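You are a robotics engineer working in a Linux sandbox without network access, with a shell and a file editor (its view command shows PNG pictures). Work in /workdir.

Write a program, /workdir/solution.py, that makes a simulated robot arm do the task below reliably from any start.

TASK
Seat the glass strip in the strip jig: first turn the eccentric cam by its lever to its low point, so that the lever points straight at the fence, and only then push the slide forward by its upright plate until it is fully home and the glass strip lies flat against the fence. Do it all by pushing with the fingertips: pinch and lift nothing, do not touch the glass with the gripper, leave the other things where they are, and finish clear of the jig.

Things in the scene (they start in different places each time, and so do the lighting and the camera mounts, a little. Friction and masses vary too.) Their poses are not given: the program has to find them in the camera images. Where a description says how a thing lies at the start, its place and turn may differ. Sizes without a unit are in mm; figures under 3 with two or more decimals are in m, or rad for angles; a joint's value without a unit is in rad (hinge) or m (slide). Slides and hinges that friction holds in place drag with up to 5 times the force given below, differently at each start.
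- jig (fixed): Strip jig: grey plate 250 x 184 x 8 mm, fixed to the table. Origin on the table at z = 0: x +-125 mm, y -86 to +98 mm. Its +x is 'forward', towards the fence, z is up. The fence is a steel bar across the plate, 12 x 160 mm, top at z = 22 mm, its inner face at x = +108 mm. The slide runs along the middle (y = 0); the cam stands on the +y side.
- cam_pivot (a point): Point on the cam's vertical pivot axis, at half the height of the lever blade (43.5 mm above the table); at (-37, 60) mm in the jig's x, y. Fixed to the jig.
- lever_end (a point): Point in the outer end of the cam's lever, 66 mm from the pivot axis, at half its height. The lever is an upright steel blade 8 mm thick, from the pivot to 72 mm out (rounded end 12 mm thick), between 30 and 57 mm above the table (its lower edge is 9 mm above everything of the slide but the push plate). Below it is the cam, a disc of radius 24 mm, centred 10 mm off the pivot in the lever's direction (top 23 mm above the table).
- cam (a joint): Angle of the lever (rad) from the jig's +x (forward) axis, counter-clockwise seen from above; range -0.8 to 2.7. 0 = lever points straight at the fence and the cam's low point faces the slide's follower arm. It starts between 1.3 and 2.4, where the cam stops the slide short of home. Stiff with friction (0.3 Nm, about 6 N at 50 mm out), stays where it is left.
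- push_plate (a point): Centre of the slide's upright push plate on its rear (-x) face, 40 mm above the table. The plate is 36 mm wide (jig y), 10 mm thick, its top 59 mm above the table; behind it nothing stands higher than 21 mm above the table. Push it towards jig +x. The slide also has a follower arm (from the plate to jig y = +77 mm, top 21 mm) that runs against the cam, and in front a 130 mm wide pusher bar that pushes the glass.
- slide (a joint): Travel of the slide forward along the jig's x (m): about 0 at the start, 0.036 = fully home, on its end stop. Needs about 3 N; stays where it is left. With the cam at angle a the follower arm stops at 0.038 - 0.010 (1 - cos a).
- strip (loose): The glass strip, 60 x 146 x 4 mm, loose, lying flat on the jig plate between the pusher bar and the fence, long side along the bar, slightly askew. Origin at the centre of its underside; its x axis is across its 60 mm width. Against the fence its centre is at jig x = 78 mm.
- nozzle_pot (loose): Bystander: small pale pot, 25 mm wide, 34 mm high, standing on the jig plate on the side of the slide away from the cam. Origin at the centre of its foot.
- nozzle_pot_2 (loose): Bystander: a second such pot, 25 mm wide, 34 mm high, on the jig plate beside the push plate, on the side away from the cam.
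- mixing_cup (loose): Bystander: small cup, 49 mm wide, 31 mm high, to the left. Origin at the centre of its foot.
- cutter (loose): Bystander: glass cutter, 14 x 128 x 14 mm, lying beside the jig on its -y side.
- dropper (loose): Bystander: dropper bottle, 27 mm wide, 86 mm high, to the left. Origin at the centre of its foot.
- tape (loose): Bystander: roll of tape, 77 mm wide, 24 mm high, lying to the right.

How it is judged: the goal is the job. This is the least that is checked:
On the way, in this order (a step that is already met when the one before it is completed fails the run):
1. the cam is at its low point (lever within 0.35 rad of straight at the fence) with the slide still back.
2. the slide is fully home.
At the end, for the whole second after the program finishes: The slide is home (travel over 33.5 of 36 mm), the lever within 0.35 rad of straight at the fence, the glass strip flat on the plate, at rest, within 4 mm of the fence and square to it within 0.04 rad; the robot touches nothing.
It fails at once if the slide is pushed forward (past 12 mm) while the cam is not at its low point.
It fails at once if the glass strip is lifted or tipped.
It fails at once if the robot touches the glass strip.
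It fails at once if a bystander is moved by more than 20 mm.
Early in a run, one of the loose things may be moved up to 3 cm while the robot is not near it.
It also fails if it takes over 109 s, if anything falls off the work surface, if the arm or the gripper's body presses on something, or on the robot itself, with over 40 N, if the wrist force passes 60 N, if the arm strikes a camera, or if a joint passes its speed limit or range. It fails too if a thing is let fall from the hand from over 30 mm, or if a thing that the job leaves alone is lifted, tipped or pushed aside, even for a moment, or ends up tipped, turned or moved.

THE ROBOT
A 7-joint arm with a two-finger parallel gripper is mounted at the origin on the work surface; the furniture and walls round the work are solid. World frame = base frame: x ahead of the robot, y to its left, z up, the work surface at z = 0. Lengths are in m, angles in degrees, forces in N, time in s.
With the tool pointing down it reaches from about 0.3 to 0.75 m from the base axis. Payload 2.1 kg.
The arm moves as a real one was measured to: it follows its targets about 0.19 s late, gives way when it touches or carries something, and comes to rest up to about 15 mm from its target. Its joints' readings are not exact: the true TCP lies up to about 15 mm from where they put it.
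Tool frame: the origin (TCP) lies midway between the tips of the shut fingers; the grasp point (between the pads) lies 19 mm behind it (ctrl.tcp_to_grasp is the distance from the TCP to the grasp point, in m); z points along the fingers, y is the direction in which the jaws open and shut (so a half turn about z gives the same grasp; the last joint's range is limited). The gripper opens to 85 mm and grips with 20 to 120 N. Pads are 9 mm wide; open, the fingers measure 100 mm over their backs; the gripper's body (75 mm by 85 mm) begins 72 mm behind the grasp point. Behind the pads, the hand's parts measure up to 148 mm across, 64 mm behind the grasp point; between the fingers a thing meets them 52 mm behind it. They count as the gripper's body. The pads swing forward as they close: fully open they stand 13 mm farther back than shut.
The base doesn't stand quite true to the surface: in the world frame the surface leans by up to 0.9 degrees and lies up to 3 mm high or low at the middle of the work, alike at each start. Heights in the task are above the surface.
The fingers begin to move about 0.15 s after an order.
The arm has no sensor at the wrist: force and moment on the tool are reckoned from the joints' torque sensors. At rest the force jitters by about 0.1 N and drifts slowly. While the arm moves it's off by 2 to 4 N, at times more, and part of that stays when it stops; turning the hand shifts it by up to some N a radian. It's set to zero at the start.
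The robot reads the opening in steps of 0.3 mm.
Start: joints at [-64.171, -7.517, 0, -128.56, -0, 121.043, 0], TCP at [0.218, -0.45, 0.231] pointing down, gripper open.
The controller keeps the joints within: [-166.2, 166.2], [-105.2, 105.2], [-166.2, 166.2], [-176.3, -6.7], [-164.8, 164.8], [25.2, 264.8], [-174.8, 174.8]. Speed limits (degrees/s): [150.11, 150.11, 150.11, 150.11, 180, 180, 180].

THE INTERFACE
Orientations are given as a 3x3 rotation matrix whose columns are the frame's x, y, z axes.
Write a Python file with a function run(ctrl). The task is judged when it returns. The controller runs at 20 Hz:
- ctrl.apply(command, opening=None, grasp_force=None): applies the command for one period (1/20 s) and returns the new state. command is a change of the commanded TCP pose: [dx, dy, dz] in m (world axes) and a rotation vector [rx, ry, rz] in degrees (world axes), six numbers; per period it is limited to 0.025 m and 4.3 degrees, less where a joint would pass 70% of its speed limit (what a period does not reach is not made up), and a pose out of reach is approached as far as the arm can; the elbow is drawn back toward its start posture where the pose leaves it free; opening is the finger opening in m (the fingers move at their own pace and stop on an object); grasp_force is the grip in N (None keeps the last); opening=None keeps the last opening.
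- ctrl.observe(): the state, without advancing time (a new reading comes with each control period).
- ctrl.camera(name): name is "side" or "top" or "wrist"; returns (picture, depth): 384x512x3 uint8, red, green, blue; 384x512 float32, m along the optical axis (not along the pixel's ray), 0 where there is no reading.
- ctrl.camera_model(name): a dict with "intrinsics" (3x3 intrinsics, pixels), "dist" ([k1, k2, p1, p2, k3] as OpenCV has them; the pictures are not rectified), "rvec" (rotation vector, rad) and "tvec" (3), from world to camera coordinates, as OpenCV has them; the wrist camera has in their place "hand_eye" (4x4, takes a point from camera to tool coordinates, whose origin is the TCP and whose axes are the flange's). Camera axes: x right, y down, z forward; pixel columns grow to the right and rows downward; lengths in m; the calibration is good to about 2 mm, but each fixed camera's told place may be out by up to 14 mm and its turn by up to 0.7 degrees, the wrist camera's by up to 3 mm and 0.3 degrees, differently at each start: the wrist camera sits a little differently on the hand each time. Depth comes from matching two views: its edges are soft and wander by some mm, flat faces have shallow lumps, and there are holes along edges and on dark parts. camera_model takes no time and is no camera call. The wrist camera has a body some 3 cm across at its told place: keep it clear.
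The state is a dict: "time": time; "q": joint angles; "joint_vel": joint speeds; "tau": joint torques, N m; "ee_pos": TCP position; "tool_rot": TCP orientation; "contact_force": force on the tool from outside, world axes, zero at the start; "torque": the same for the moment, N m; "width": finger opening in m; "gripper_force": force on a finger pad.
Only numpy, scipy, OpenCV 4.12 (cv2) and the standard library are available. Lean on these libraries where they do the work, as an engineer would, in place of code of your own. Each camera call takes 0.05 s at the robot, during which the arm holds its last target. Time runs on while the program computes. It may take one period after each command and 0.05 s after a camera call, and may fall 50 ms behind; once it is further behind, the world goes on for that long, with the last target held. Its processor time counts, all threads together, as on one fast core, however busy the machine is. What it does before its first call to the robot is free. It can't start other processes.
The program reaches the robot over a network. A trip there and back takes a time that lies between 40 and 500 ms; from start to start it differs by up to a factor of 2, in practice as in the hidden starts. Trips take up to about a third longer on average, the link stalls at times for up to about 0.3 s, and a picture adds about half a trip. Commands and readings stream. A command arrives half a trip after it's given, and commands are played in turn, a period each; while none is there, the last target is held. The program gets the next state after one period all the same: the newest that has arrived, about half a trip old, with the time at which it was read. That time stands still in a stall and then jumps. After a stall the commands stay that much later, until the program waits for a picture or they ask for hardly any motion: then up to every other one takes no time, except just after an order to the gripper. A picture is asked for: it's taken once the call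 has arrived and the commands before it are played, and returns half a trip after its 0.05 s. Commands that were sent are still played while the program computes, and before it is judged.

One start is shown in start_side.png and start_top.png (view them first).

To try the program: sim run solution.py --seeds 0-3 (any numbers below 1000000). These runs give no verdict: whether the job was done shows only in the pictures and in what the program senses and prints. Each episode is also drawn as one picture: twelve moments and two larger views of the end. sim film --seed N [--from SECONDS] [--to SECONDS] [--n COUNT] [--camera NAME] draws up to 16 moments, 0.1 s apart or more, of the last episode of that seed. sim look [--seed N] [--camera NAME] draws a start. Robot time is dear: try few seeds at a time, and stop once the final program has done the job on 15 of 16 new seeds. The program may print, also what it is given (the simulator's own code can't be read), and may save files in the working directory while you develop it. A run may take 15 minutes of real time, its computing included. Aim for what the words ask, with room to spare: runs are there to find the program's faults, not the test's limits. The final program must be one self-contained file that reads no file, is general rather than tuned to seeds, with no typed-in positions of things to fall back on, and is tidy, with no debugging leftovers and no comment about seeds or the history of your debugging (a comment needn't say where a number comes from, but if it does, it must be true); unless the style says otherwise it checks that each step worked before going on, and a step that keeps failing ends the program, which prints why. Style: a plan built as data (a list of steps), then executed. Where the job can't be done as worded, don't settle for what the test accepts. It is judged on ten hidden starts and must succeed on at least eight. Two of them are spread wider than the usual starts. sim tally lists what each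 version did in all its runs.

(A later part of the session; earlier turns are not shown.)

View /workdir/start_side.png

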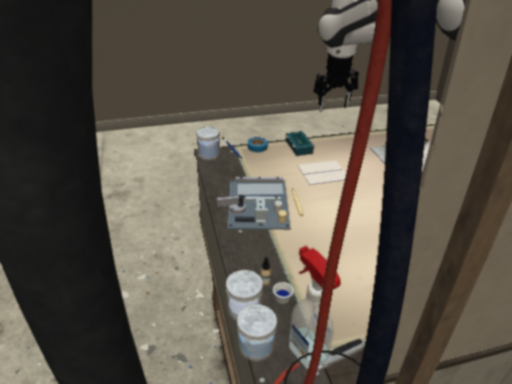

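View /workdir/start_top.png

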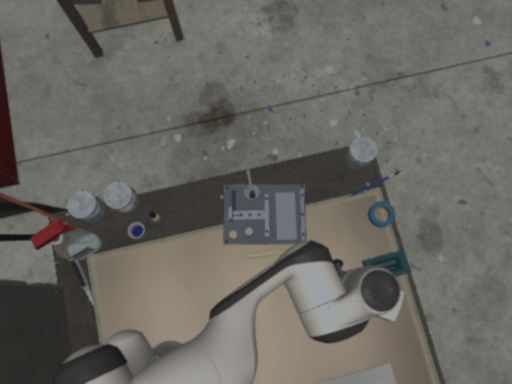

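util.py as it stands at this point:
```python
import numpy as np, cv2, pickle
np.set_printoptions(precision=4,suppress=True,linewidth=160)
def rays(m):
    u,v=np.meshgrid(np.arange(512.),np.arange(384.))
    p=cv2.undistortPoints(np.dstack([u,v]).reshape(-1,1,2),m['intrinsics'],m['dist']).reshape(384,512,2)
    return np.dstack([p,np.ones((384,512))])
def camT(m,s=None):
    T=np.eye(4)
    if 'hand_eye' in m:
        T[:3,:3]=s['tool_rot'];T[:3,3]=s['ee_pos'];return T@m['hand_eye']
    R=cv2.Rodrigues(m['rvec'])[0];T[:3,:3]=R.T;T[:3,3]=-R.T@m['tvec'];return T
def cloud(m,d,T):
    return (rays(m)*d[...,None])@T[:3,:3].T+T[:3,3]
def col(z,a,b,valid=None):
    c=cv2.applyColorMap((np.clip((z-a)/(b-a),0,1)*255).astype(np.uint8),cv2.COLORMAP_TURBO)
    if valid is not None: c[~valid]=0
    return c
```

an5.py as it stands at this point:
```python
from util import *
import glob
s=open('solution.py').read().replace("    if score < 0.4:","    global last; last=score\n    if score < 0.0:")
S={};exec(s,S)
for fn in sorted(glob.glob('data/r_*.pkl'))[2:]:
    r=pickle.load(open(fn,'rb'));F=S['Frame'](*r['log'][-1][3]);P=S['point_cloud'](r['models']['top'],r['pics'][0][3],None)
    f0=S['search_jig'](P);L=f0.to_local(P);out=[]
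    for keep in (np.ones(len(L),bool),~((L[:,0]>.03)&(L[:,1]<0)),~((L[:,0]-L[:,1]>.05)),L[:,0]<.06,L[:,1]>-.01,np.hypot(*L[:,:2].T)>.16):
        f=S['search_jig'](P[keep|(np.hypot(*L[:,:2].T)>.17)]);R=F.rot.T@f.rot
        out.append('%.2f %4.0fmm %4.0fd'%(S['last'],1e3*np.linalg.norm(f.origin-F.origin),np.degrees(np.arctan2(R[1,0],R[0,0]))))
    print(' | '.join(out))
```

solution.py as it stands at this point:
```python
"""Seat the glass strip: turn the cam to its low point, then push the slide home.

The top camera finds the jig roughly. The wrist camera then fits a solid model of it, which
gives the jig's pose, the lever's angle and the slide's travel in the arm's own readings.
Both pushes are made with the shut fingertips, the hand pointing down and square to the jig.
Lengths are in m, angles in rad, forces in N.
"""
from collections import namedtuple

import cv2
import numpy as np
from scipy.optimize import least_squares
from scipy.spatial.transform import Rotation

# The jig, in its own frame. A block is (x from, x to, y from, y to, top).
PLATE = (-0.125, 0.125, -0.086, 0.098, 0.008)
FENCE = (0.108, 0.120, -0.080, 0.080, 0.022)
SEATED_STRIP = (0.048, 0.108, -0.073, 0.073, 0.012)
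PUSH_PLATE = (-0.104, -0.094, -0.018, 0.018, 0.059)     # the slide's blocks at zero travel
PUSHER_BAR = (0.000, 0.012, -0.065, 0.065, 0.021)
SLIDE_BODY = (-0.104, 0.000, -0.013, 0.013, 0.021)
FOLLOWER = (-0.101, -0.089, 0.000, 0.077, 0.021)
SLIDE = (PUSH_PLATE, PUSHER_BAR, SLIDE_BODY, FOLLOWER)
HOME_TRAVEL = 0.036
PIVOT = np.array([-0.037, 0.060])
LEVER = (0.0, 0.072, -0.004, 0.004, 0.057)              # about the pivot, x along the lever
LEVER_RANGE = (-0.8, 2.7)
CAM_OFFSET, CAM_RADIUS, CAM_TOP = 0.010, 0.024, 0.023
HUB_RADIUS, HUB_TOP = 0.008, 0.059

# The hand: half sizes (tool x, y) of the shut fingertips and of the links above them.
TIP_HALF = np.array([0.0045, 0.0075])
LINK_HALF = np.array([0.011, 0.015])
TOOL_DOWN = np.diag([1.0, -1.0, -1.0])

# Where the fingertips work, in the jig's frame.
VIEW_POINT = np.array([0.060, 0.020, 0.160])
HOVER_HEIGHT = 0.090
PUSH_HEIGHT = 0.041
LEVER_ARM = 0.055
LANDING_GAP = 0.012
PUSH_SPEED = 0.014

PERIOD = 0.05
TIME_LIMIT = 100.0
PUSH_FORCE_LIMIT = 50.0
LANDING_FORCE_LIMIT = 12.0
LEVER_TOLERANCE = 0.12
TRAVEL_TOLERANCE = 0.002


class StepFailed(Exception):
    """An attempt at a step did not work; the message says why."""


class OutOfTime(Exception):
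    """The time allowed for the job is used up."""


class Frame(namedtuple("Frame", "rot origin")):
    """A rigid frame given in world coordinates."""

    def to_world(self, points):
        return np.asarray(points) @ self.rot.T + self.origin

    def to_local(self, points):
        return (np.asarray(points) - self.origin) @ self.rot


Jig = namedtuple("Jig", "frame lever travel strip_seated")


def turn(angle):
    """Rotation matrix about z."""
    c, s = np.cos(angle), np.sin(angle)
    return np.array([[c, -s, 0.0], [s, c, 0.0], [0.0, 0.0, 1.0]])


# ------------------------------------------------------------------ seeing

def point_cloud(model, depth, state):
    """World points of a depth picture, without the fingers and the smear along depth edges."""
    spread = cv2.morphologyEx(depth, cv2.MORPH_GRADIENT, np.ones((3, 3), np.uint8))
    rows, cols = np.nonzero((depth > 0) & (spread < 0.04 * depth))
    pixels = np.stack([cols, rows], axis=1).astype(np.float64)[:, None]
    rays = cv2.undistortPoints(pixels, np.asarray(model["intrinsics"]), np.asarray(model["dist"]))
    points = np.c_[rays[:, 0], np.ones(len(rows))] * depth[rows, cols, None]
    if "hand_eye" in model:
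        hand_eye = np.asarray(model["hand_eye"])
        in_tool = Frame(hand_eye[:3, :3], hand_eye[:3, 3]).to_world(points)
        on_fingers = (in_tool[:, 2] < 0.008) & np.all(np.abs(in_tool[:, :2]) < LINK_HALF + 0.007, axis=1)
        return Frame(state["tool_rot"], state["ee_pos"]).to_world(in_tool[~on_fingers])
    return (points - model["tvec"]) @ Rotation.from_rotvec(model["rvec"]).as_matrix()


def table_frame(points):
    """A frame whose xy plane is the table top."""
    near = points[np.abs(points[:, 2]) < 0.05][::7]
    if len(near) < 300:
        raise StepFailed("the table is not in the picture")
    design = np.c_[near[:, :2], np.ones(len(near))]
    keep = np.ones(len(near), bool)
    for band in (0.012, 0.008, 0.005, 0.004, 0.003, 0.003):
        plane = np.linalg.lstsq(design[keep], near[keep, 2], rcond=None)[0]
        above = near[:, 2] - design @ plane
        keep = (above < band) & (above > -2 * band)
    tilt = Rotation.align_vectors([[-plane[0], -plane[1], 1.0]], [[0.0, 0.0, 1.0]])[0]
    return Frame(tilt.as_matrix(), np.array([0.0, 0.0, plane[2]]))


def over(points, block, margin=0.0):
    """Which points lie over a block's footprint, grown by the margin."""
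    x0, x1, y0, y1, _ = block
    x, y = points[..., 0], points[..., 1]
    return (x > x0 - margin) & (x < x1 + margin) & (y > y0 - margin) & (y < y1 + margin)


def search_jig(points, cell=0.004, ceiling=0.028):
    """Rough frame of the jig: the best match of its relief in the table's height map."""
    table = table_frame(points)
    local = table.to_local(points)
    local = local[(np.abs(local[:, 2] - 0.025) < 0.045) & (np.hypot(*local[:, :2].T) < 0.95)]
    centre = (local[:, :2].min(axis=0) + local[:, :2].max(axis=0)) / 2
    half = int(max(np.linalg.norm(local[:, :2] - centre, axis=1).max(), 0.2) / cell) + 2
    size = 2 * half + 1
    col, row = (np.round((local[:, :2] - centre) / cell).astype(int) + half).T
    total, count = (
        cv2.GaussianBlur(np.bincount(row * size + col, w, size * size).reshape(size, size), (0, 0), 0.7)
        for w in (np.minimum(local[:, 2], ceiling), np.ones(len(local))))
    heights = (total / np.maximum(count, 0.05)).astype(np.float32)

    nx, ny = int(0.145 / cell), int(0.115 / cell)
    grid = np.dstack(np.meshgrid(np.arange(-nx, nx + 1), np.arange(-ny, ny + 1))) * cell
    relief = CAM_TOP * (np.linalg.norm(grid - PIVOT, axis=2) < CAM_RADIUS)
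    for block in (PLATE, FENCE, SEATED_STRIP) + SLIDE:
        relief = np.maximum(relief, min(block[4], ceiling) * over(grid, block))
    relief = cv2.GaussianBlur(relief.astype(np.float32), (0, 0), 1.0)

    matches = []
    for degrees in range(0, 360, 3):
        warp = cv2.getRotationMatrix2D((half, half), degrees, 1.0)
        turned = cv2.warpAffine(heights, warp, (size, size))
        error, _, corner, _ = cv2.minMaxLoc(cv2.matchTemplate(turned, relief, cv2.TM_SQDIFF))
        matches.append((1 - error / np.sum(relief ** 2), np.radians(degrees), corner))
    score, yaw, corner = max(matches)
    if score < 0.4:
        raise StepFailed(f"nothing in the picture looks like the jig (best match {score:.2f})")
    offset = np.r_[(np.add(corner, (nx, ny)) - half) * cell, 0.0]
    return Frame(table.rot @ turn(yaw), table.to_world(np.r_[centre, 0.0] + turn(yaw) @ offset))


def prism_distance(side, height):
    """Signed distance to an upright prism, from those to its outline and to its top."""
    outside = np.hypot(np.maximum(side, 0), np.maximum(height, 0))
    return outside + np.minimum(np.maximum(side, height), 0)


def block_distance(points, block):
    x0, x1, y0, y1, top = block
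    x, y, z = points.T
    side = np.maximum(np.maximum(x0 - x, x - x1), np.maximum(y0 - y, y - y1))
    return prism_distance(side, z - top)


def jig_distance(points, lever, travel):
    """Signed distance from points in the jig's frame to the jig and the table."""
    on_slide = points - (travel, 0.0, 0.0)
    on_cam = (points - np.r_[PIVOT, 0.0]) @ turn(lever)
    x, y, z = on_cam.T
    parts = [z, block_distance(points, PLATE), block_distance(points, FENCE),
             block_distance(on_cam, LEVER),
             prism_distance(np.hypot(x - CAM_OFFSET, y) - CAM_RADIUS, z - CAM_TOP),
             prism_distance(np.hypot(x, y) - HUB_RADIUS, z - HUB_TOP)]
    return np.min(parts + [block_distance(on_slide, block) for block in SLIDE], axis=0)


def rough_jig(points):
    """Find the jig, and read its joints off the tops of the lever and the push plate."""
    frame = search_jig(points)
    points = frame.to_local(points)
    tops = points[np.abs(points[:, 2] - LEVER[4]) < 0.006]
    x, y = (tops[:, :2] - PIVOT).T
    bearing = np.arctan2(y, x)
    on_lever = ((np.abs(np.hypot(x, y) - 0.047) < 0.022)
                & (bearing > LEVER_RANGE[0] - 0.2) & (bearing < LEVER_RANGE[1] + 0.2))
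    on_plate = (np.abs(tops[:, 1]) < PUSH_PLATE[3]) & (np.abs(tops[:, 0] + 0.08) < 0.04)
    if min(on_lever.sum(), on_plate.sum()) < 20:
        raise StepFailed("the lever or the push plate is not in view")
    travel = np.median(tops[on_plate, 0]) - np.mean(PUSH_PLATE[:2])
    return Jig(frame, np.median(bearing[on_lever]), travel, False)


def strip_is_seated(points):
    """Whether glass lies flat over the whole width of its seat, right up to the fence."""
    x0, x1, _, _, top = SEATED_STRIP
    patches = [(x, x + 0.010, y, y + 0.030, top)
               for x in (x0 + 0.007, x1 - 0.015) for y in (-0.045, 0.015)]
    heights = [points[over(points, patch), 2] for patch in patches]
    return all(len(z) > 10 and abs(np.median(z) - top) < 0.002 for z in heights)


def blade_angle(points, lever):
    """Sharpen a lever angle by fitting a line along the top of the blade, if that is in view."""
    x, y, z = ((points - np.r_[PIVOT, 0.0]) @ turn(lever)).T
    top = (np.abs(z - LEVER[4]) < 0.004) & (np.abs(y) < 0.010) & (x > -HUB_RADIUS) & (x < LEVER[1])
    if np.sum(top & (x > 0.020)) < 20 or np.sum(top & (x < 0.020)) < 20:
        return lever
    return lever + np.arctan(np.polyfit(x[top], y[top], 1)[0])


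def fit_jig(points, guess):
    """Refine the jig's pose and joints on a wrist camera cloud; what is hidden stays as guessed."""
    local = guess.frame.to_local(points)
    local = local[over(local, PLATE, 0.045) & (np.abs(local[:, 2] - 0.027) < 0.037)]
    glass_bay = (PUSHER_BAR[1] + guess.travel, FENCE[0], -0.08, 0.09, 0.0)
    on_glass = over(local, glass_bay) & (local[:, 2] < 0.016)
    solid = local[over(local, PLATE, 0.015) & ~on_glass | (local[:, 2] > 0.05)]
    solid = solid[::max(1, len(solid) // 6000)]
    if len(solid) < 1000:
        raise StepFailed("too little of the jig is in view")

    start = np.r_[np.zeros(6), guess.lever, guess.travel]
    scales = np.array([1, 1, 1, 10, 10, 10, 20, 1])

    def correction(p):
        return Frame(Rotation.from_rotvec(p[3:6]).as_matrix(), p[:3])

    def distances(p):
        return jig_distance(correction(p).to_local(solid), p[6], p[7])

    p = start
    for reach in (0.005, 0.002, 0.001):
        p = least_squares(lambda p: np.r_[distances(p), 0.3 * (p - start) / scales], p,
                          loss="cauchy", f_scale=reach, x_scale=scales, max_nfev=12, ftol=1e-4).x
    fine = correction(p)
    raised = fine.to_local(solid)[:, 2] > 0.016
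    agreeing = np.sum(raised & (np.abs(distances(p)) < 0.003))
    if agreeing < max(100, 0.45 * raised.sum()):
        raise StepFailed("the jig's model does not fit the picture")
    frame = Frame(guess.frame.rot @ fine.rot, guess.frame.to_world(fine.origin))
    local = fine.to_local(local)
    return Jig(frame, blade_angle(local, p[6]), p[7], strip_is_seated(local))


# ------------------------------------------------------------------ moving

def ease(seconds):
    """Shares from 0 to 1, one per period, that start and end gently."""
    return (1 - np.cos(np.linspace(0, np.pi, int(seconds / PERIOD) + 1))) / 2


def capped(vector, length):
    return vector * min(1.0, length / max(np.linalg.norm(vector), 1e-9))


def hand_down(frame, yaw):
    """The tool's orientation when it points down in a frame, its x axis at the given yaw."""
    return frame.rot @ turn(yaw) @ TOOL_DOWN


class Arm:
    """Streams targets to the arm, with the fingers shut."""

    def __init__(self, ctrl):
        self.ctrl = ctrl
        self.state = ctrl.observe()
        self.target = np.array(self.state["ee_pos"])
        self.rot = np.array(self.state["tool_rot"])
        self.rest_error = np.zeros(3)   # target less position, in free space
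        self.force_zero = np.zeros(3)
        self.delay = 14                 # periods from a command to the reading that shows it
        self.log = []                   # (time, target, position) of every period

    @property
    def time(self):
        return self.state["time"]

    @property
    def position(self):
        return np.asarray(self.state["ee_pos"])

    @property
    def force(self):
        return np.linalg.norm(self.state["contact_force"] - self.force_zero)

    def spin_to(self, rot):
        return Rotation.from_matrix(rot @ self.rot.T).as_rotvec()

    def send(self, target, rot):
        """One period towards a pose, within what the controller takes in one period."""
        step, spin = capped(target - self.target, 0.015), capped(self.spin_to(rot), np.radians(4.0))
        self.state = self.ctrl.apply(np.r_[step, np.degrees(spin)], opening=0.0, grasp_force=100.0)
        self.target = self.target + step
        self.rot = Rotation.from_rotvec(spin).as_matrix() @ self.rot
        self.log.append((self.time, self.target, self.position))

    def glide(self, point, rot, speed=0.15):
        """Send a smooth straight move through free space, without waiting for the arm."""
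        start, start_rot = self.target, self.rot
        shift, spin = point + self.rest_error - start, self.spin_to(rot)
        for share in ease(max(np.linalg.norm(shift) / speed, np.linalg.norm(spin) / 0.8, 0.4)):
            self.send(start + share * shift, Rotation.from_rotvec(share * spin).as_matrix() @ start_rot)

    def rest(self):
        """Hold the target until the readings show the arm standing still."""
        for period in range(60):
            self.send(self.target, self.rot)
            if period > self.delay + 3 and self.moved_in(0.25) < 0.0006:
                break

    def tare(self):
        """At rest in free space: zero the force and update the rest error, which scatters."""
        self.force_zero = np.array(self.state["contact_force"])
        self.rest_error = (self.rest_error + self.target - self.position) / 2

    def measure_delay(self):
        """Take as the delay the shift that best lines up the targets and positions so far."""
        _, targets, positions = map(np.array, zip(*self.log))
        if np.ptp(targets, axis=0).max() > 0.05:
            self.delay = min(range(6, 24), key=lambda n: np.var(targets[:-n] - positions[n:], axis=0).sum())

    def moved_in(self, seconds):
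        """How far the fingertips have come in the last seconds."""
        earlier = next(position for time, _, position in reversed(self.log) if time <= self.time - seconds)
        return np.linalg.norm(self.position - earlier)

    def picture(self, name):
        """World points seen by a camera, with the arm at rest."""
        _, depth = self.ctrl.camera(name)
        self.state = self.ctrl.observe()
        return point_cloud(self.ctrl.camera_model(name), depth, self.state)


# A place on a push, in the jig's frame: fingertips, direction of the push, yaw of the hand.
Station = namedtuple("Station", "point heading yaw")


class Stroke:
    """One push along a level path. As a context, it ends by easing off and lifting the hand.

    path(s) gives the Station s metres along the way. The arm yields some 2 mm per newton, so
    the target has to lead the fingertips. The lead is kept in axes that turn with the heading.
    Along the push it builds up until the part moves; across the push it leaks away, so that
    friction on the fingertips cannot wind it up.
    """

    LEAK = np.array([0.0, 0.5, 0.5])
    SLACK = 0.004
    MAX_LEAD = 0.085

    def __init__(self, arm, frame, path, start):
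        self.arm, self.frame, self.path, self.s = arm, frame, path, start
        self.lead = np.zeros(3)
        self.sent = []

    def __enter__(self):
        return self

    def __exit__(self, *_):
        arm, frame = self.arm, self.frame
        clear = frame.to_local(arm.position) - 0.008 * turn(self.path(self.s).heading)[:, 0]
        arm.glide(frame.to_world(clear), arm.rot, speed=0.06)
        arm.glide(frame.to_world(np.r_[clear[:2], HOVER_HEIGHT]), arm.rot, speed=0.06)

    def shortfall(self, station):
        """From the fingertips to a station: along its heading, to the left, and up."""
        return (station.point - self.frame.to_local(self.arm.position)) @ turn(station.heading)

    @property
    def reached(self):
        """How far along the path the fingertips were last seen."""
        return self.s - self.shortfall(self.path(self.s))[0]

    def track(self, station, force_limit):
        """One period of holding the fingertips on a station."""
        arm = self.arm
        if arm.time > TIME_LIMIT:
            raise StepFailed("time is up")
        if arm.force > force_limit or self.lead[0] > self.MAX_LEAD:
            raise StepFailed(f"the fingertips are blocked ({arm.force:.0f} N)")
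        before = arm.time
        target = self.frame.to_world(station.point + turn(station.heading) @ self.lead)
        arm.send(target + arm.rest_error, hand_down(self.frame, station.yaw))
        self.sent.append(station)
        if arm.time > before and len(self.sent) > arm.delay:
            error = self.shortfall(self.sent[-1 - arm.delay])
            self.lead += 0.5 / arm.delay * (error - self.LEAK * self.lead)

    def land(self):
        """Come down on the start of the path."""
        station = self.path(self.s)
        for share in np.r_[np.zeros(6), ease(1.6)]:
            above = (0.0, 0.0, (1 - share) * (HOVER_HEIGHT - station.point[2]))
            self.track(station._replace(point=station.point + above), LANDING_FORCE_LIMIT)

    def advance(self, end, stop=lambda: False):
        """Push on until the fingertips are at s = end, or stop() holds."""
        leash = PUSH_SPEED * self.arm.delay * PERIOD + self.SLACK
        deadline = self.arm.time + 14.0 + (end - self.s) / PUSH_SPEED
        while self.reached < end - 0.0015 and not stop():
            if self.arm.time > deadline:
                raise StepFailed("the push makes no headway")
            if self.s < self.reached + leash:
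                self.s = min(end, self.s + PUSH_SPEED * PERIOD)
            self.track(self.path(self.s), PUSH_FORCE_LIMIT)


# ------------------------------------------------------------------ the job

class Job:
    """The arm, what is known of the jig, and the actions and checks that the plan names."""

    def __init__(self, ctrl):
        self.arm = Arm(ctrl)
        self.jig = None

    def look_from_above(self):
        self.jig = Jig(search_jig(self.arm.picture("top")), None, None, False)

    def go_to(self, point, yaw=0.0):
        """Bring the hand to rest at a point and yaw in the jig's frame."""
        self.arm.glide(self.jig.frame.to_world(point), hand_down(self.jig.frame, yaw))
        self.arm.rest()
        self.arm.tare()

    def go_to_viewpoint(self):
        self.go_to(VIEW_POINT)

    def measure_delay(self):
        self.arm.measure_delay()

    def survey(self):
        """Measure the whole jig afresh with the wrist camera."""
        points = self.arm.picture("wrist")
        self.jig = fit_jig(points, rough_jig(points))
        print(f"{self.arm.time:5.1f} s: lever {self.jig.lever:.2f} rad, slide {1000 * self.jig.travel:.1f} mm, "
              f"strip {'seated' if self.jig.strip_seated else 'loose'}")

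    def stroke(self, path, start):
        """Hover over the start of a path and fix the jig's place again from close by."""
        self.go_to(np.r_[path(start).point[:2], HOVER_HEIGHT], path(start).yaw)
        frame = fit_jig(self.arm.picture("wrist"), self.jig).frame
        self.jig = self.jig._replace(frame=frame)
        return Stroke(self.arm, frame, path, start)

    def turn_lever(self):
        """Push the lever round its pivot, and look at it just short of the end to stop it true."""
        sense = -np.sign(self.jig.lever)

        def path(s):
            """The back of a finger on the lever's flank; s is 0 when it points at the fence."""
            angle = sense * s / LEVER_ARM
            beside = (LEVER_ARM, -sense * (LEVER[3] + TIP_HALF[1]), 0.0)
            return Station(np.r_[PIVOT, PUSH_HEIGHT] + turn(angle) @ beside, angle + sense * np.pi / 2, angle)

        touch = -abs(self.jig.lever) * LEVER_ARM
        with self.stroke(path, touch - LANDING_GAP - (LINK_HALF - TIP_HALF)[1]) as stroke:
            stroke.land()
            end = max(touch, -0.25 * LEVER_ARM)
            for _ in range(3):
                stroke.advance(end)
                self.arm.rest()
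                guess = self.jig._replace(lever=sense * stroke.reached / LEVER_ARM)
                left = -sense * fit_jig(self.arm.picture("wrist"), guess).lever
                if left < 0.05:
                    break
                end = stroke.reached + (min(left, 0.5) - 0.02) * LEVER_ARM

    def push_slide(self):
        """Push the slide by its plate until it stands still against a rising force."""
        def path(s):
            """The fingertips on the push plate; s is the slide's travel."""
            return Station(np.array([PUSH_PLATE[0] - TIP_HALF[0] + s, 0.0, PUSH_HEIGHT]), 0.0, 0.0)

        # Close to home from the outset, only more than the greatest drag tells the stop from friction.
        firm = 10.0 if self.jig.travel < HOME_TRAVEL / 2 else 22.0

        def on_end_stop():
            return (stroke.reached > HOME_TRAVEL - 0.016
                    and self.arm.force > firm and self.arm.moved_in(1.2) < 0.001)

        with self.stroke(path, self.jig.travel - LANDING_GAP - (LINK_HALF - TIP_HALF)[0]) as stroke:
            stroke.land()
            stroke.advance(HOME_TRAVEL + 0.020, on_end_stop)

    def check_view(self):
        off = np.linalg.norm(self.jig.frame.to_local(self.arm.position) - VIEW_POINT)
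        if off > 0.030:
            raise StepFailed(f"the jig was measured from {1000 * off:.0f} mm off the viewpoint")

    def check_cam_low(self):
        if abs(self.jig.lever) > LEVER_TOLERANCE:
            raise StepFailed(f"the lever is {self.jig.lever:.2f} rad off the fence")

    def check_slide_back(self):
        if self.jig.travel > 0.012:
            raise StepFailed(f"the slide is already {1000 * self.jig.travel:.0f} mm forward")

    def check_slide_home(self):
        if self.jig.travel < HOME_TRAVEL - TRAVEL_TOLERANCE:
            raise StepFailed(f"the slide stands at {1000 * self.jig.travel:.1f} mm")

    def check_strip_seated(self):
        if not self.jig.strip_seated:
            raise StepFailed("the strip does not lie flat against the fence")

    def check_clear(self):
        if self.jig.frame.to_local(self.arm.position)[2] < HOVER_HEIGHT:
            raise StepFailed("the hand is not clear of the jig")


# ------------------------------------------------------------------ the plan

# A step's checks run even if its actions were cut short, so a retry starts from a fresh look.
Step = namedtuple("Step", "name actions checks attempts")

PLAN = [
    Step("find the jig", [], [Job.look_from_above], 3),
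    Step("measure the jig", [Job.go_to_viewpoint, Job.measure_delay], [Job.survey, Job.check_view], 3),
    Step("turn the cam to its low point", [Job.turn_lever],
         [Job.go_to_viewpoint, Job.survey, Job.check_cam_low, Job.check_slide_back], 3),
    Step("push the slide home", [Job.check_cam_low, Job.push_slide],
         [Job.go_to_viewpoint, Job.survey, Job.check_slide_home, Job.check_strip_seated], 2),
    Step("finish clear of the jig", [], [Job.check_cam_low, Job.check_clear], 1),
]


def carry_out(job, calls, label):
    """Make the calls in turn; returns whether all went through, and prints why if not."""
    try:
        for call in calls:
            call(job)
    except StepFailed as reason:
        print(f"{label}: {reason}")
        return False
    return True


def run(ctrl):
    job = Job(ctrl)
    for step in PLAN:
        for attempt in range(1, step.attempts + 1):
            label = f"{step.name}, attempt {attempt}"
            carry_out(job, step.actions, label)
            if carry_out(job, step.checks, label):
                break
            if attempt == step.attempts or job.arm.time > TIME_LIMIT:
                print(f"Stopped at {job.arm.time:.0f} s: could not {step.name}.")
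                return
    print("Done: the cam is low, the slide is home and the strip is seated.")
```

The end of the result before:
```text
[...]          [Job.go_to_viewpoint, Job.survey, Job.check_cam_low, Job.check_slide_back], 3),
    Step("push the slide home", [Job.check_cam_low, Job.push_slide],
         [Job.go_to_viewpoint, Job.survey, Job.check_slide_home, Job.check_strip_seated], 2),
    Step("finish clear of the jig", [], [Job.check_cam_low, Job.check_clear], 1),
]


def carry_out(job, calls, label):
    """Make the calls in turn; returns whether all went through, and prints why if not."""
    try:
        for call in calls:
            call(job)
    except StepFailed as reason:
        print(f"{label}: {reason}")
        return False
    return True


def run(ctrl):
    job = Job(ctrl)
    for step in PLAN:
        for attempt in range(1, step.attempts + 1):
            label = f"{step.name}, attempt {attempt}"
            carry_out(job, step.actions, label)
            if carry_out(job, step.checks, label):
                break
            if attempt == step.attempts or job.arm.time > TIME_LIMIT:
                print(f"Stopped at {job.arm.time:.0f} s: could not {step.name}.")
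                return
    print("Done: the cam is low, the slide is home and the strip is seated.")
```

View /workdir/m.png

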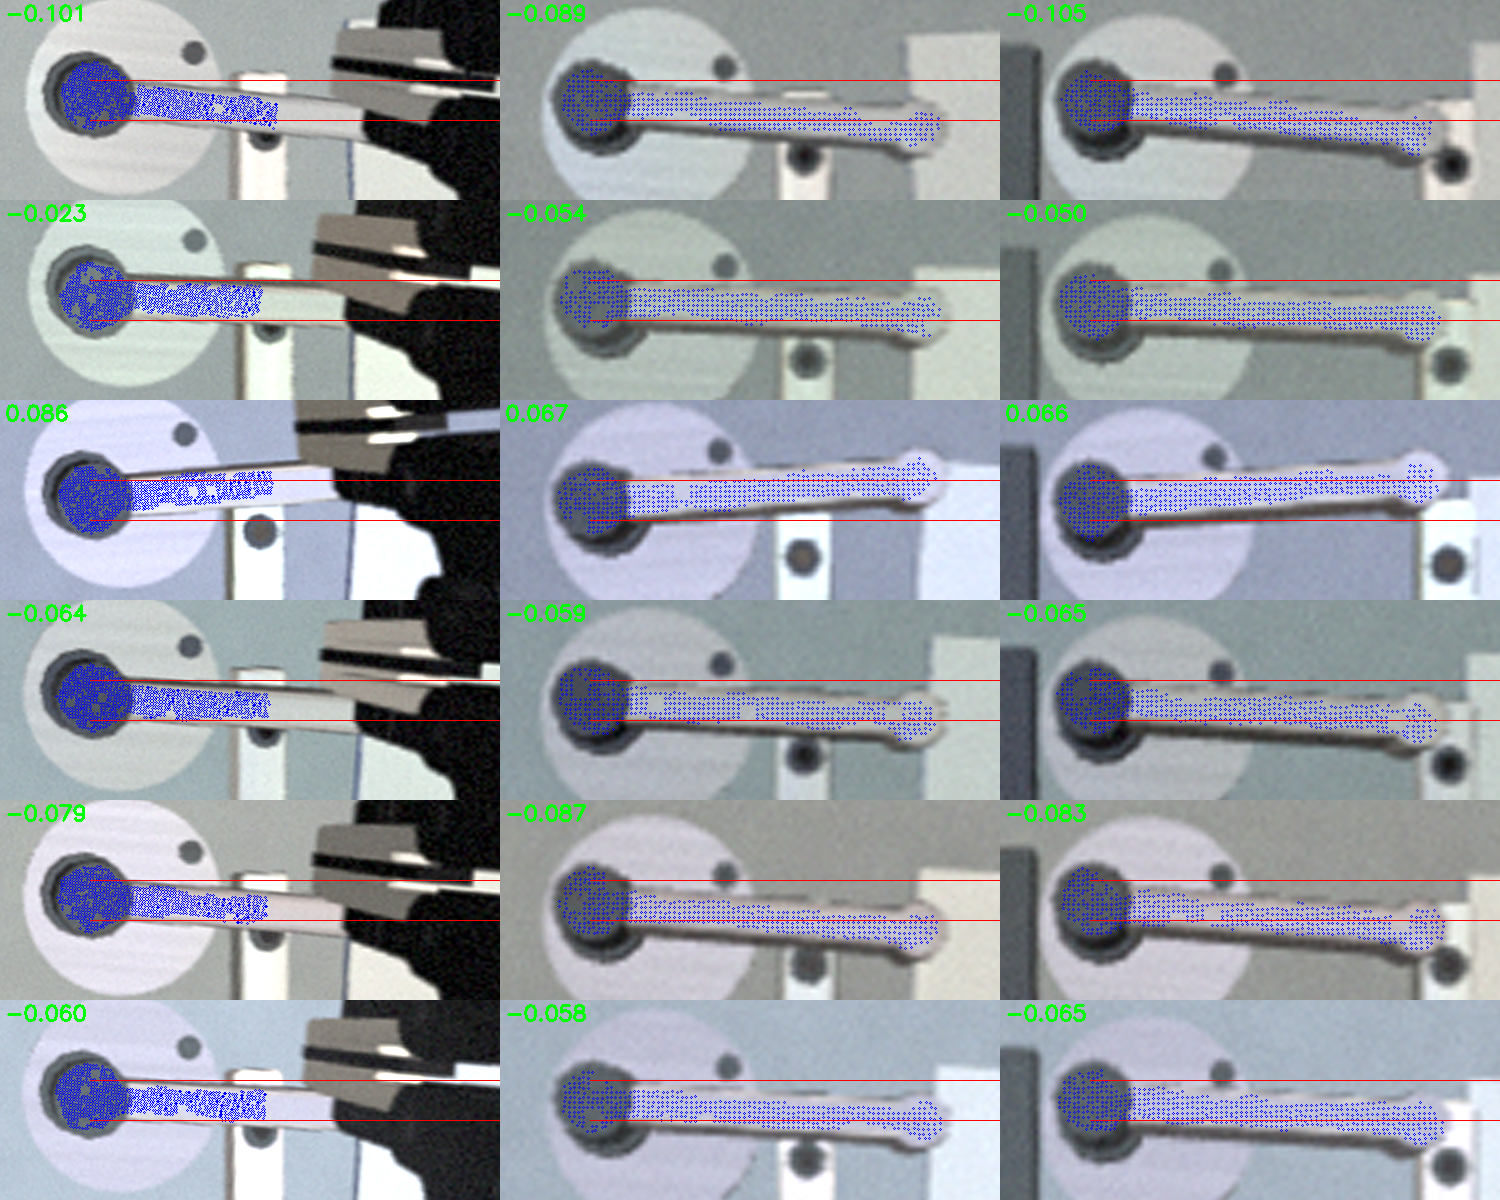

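```bash
cd /workdir; python3 - <<'E'
s=open('solution.py').read()
def rep(a,b):
    global s
    assert s.count(a)==1,a
    s=s.replace(a,b)
rep('''class OutOfTime(Exception):
    """The time allowed for the job is used up."""


''','')
rep("Both pushes are made with the shut fingertips, the hand pointing down and square to the jig.\n",
    "Both pushes are made with the shut fingertips pointing down. The hand turns with the lever,\nso that the finger keeps its place on the blade.\n")
rep("MAX_LEAD = 0.085","MAX_LEAD = 0.095")
rep("PUSH_FORCE_LIMIT = 50.0","PUSH_FORCE_LIMIT = 55.0         # as read: turning the hand shifts the reading; see MAX_LEAD")
rep("    MAX_LEAD = 0.095\n","    MAX_LEAD = 0.095                # bounds the force whatever the force reading says\n")
rep("""                if left < 0.05:
                    break
                end = stroke.reached + (min(left, 0.5) - 0.02) * LEVER_ARM
""","""                if left < LEVER_OVERRUN + 0.03:
                    break
                end = stroke.reached + (min(left, 0.5) - LEVER_OVERRUN) * LEVER_ARM
""")
rep("PUSH_SPEED = 0.014\n","PUSH_SPEED = 0.014\nLEVER_OVERRUN = 0.04            # the lever runs on by about this much after a push ends\n")
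rep('''    def go_to_viewpoint(self):''','''    def go_to_viewpoint(self):''')
open('solution.py','w').write(s)
E
cat > an8.py <<'E'
from util import *
import glob
s=open('solution.py').read().replace("    if agreeing <","    out.append('%d/%.2f'%(agreeing,agreeing/raised.sum()))\n    if agreeing <")
S={};exec(s,S)
for fn in sorted(glob.glob('data/r_*.pkl'))[2:]:
    r=pickle.load(open(fn,'rb'));S['out']=[];j=None
    for n,st,im,de in r['pics'][1:]:
        P=S['point_cloud'](r['models']['wrist'],de,st)
        if st['ee_pos'][2]>.14: j=S['fit_jig'](P,S['rough_jig'](P))
        else: S['fit_jig'](P,j if st['ee_pos'][2]>.07 else j._replace(lever=.1))
    print(S['out'])
E
python3 an8.py; cat solution.py rec_tail.py > dev.py; sim run dev.py --seeds 6-8 | tee out.txt
```

```text
['1573/0.86', '1894/0.85', '1669/0.79', '1449/0.79', '1609/0.87', '561/0.60', '1180/0.86']
['1430/0.86', '1687/0.87', '1738/0.84', '1700/0.78', '1548/0.78', '1652/0.86', '584/0.60', '1195/0.85']
['1632/0.87', '1704/0.85', '1764/0.79', '1656/0.79', '1602/0.86', '434/0.54', '1416/0.87']
['1477/0.86', '1620/0.84', '1776/0.78', '1573/0.78', '1554/0.85', '445/0.52', '1188/0.86']
['1739/0.86', '1667/0.84', '1773/0.79', '1593/0.78', '1530/0.85', '427/0.54', '1165/0.85']
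['1668/0.87', '1628/0.86', '1756/0.84', '1774/0.79', '1576/0.78', '1618/0.85', '894/0.58', '1198/0.86']
seed 6: ran (55.78 s, 1.93 s of it while the program computed)
  peaks (forces smoothed over 0.04 s; joint_speed as a share of its limit): {'wrist_N': 22.77, 'joint_speed': 0.33}
  printed:
          fit shift mm [-0.1 -1.7  0.2] rot [ 0.   0.1 -1.4] lever 1.747 travel 2.1
      5.3 s: lever 1.75 rad, slide 2.1 mm, strip loose
          fit shift mm [-1.9  3.9  1.9] rot [0.6 0.4 0.1] lever 1.754 travel 2.1
          fit shift mm [ 0.2 -1.6 -0.7] rot [-0.3 -0.1  0.2] lever 0.255 travel 2.0
          fit shift mm [-1.  -2.2 -0.7] rot [-0.3 -0.1 -0.1] lever 0.026 travel 2.5
          fit shift mm [-3.3  0.   0.3] rot [ 0.   0.2 -1.3] lever 0.016 travel 1.6
     34.8 s: lever 0.02 rad, slide 1.6 mm, strip loose
          fit shift mm [-3.8  5.4  3.1] rot [ 0.4 -0.  -0.4] lever 0.016 travel 2.0
          fit shift mm [-2.2  1.1  0.3] rot [0.1 0.1 1.5] lever 0.017 travel 35.5
     54.0 s: lever 0.02 rad, slide 35.5 mm, strip seated
    Done: the cam is low, the slide is home and the strip is seated.
    delay 14 jig [ 0.47  -0.239  0.005] -82.5
    data/r_225189750714.pkl
seed 7: ran (49.84 s, 1.93 s of it while the program computed)
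  peaks (forces smoothed over 0.04 s; joint_speed as a share of its limit): {'wrist_N': 17.26, 'joint_speed': 0.32}
  printed:
          fit shift mm [ 0.6 -0.5  0.3] rot [0.  0.1 0.1] lever 1.331 travel -1.2
      4.6 s: lever 1.33 rad, slide -1.2 mm, strip loose
          fit shift mm [-0.1  5.9  1.8] rot [0.4 0.5 0.3] lever 1.302 travel -0.7
          fit shift mm [-1.4 -4.4 -0.6] rot [-0.1 -0.2  0. ] lever 0.265 travel -0.8
          fit shift mm [-4.1 -5.  -0.6] rot [-0.2 -0.2 -0.3] lever 0.028 travel 0.4
          fit shift mm [-0.3  1.4  0.3] rot [0.1 0.1 0. ] lever 0.012 travel -1.0
     31.8 s: lever 0.01 rad, slide -1.0 mm, strip loose
          fit shift mm [-3.9  6.7  3.9] rot [ 0.4 -0.1 -0.1] lever 0.012 travel -0.6
          fit shift mm [-3.3 -0.4  0.3] rot [0.  0.1 0.1] lever 0.023 travel 35.1
     48.1 s: lever 0.02 rad, slide 35.1 mm, strip seated
    Done: the cam is low, the slide is home and the strip is seated.
    delay 13 jig [ 0.448 -0.292  0.004] -86.9
    data/r_225186790554.pkl
seed 8: ran (54.39 s, 1.91 s of it while the program computed)
  peaks (forces smoothed over 0.04 s; joint_speed as a share of its limit): {'wrist_N': 22.61, 'joint_speed': 0.32}
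  printed:
          fit shift mm [-0.3 -1.5  0.3] rot [ 0.   0.1 -1.5] lever 1.438 travel -0.5
      5.4 s: lever 1.44 rad, slide -0.5 mm, strip loose
          fit shift mm [-0.6  6.8  2.1] rot [0.3 0.4 0.3] lever 1.446 travel -0.2
          fit shift mm [-0.4 -4.1 -1. ] rot [ 0.1 -0.2 -0.1] lever 0.324 travel -0.2
          fit shift mm [-3.1 -4.9 -1.1] rot [-0.  -0.3 -0.3] lever 0.057 travel 1.5
          fit shift mm [-1.3  0.   0.3] rot [0.1 0.  1.6] lever 0.051 travel -0.2
     33.9 s: lever 0.05 rad, slide -0.2 mm, strip loose
          fit shift mm [-2.4  6.5  2.9] rot [ 0.4 -0.  -0.1] lever 0.051 travel -0.2
          fit shift mm [-2.7 -1.8  0.3] rot [ 0.   0.1 -1.4] lever 0.043 travel 35.7
     52.6 s: lever 0.04 rad, slide 35.7 mm, strip seated
    Done: the cam is low, the slide is home and the strip is seated.
    delay 16 jig [ 0.484 -0.312  0.004] -70.4
    data/r_225194089804.pkl
seed 6 drawn, picture: /workdir/pics/film_13_6.png
seed 7 drawn, picture: /workdir/pics/film_13_7.png
seed 8 drawn, picture: /workdir/pics/film_13_8.png
3 run
```

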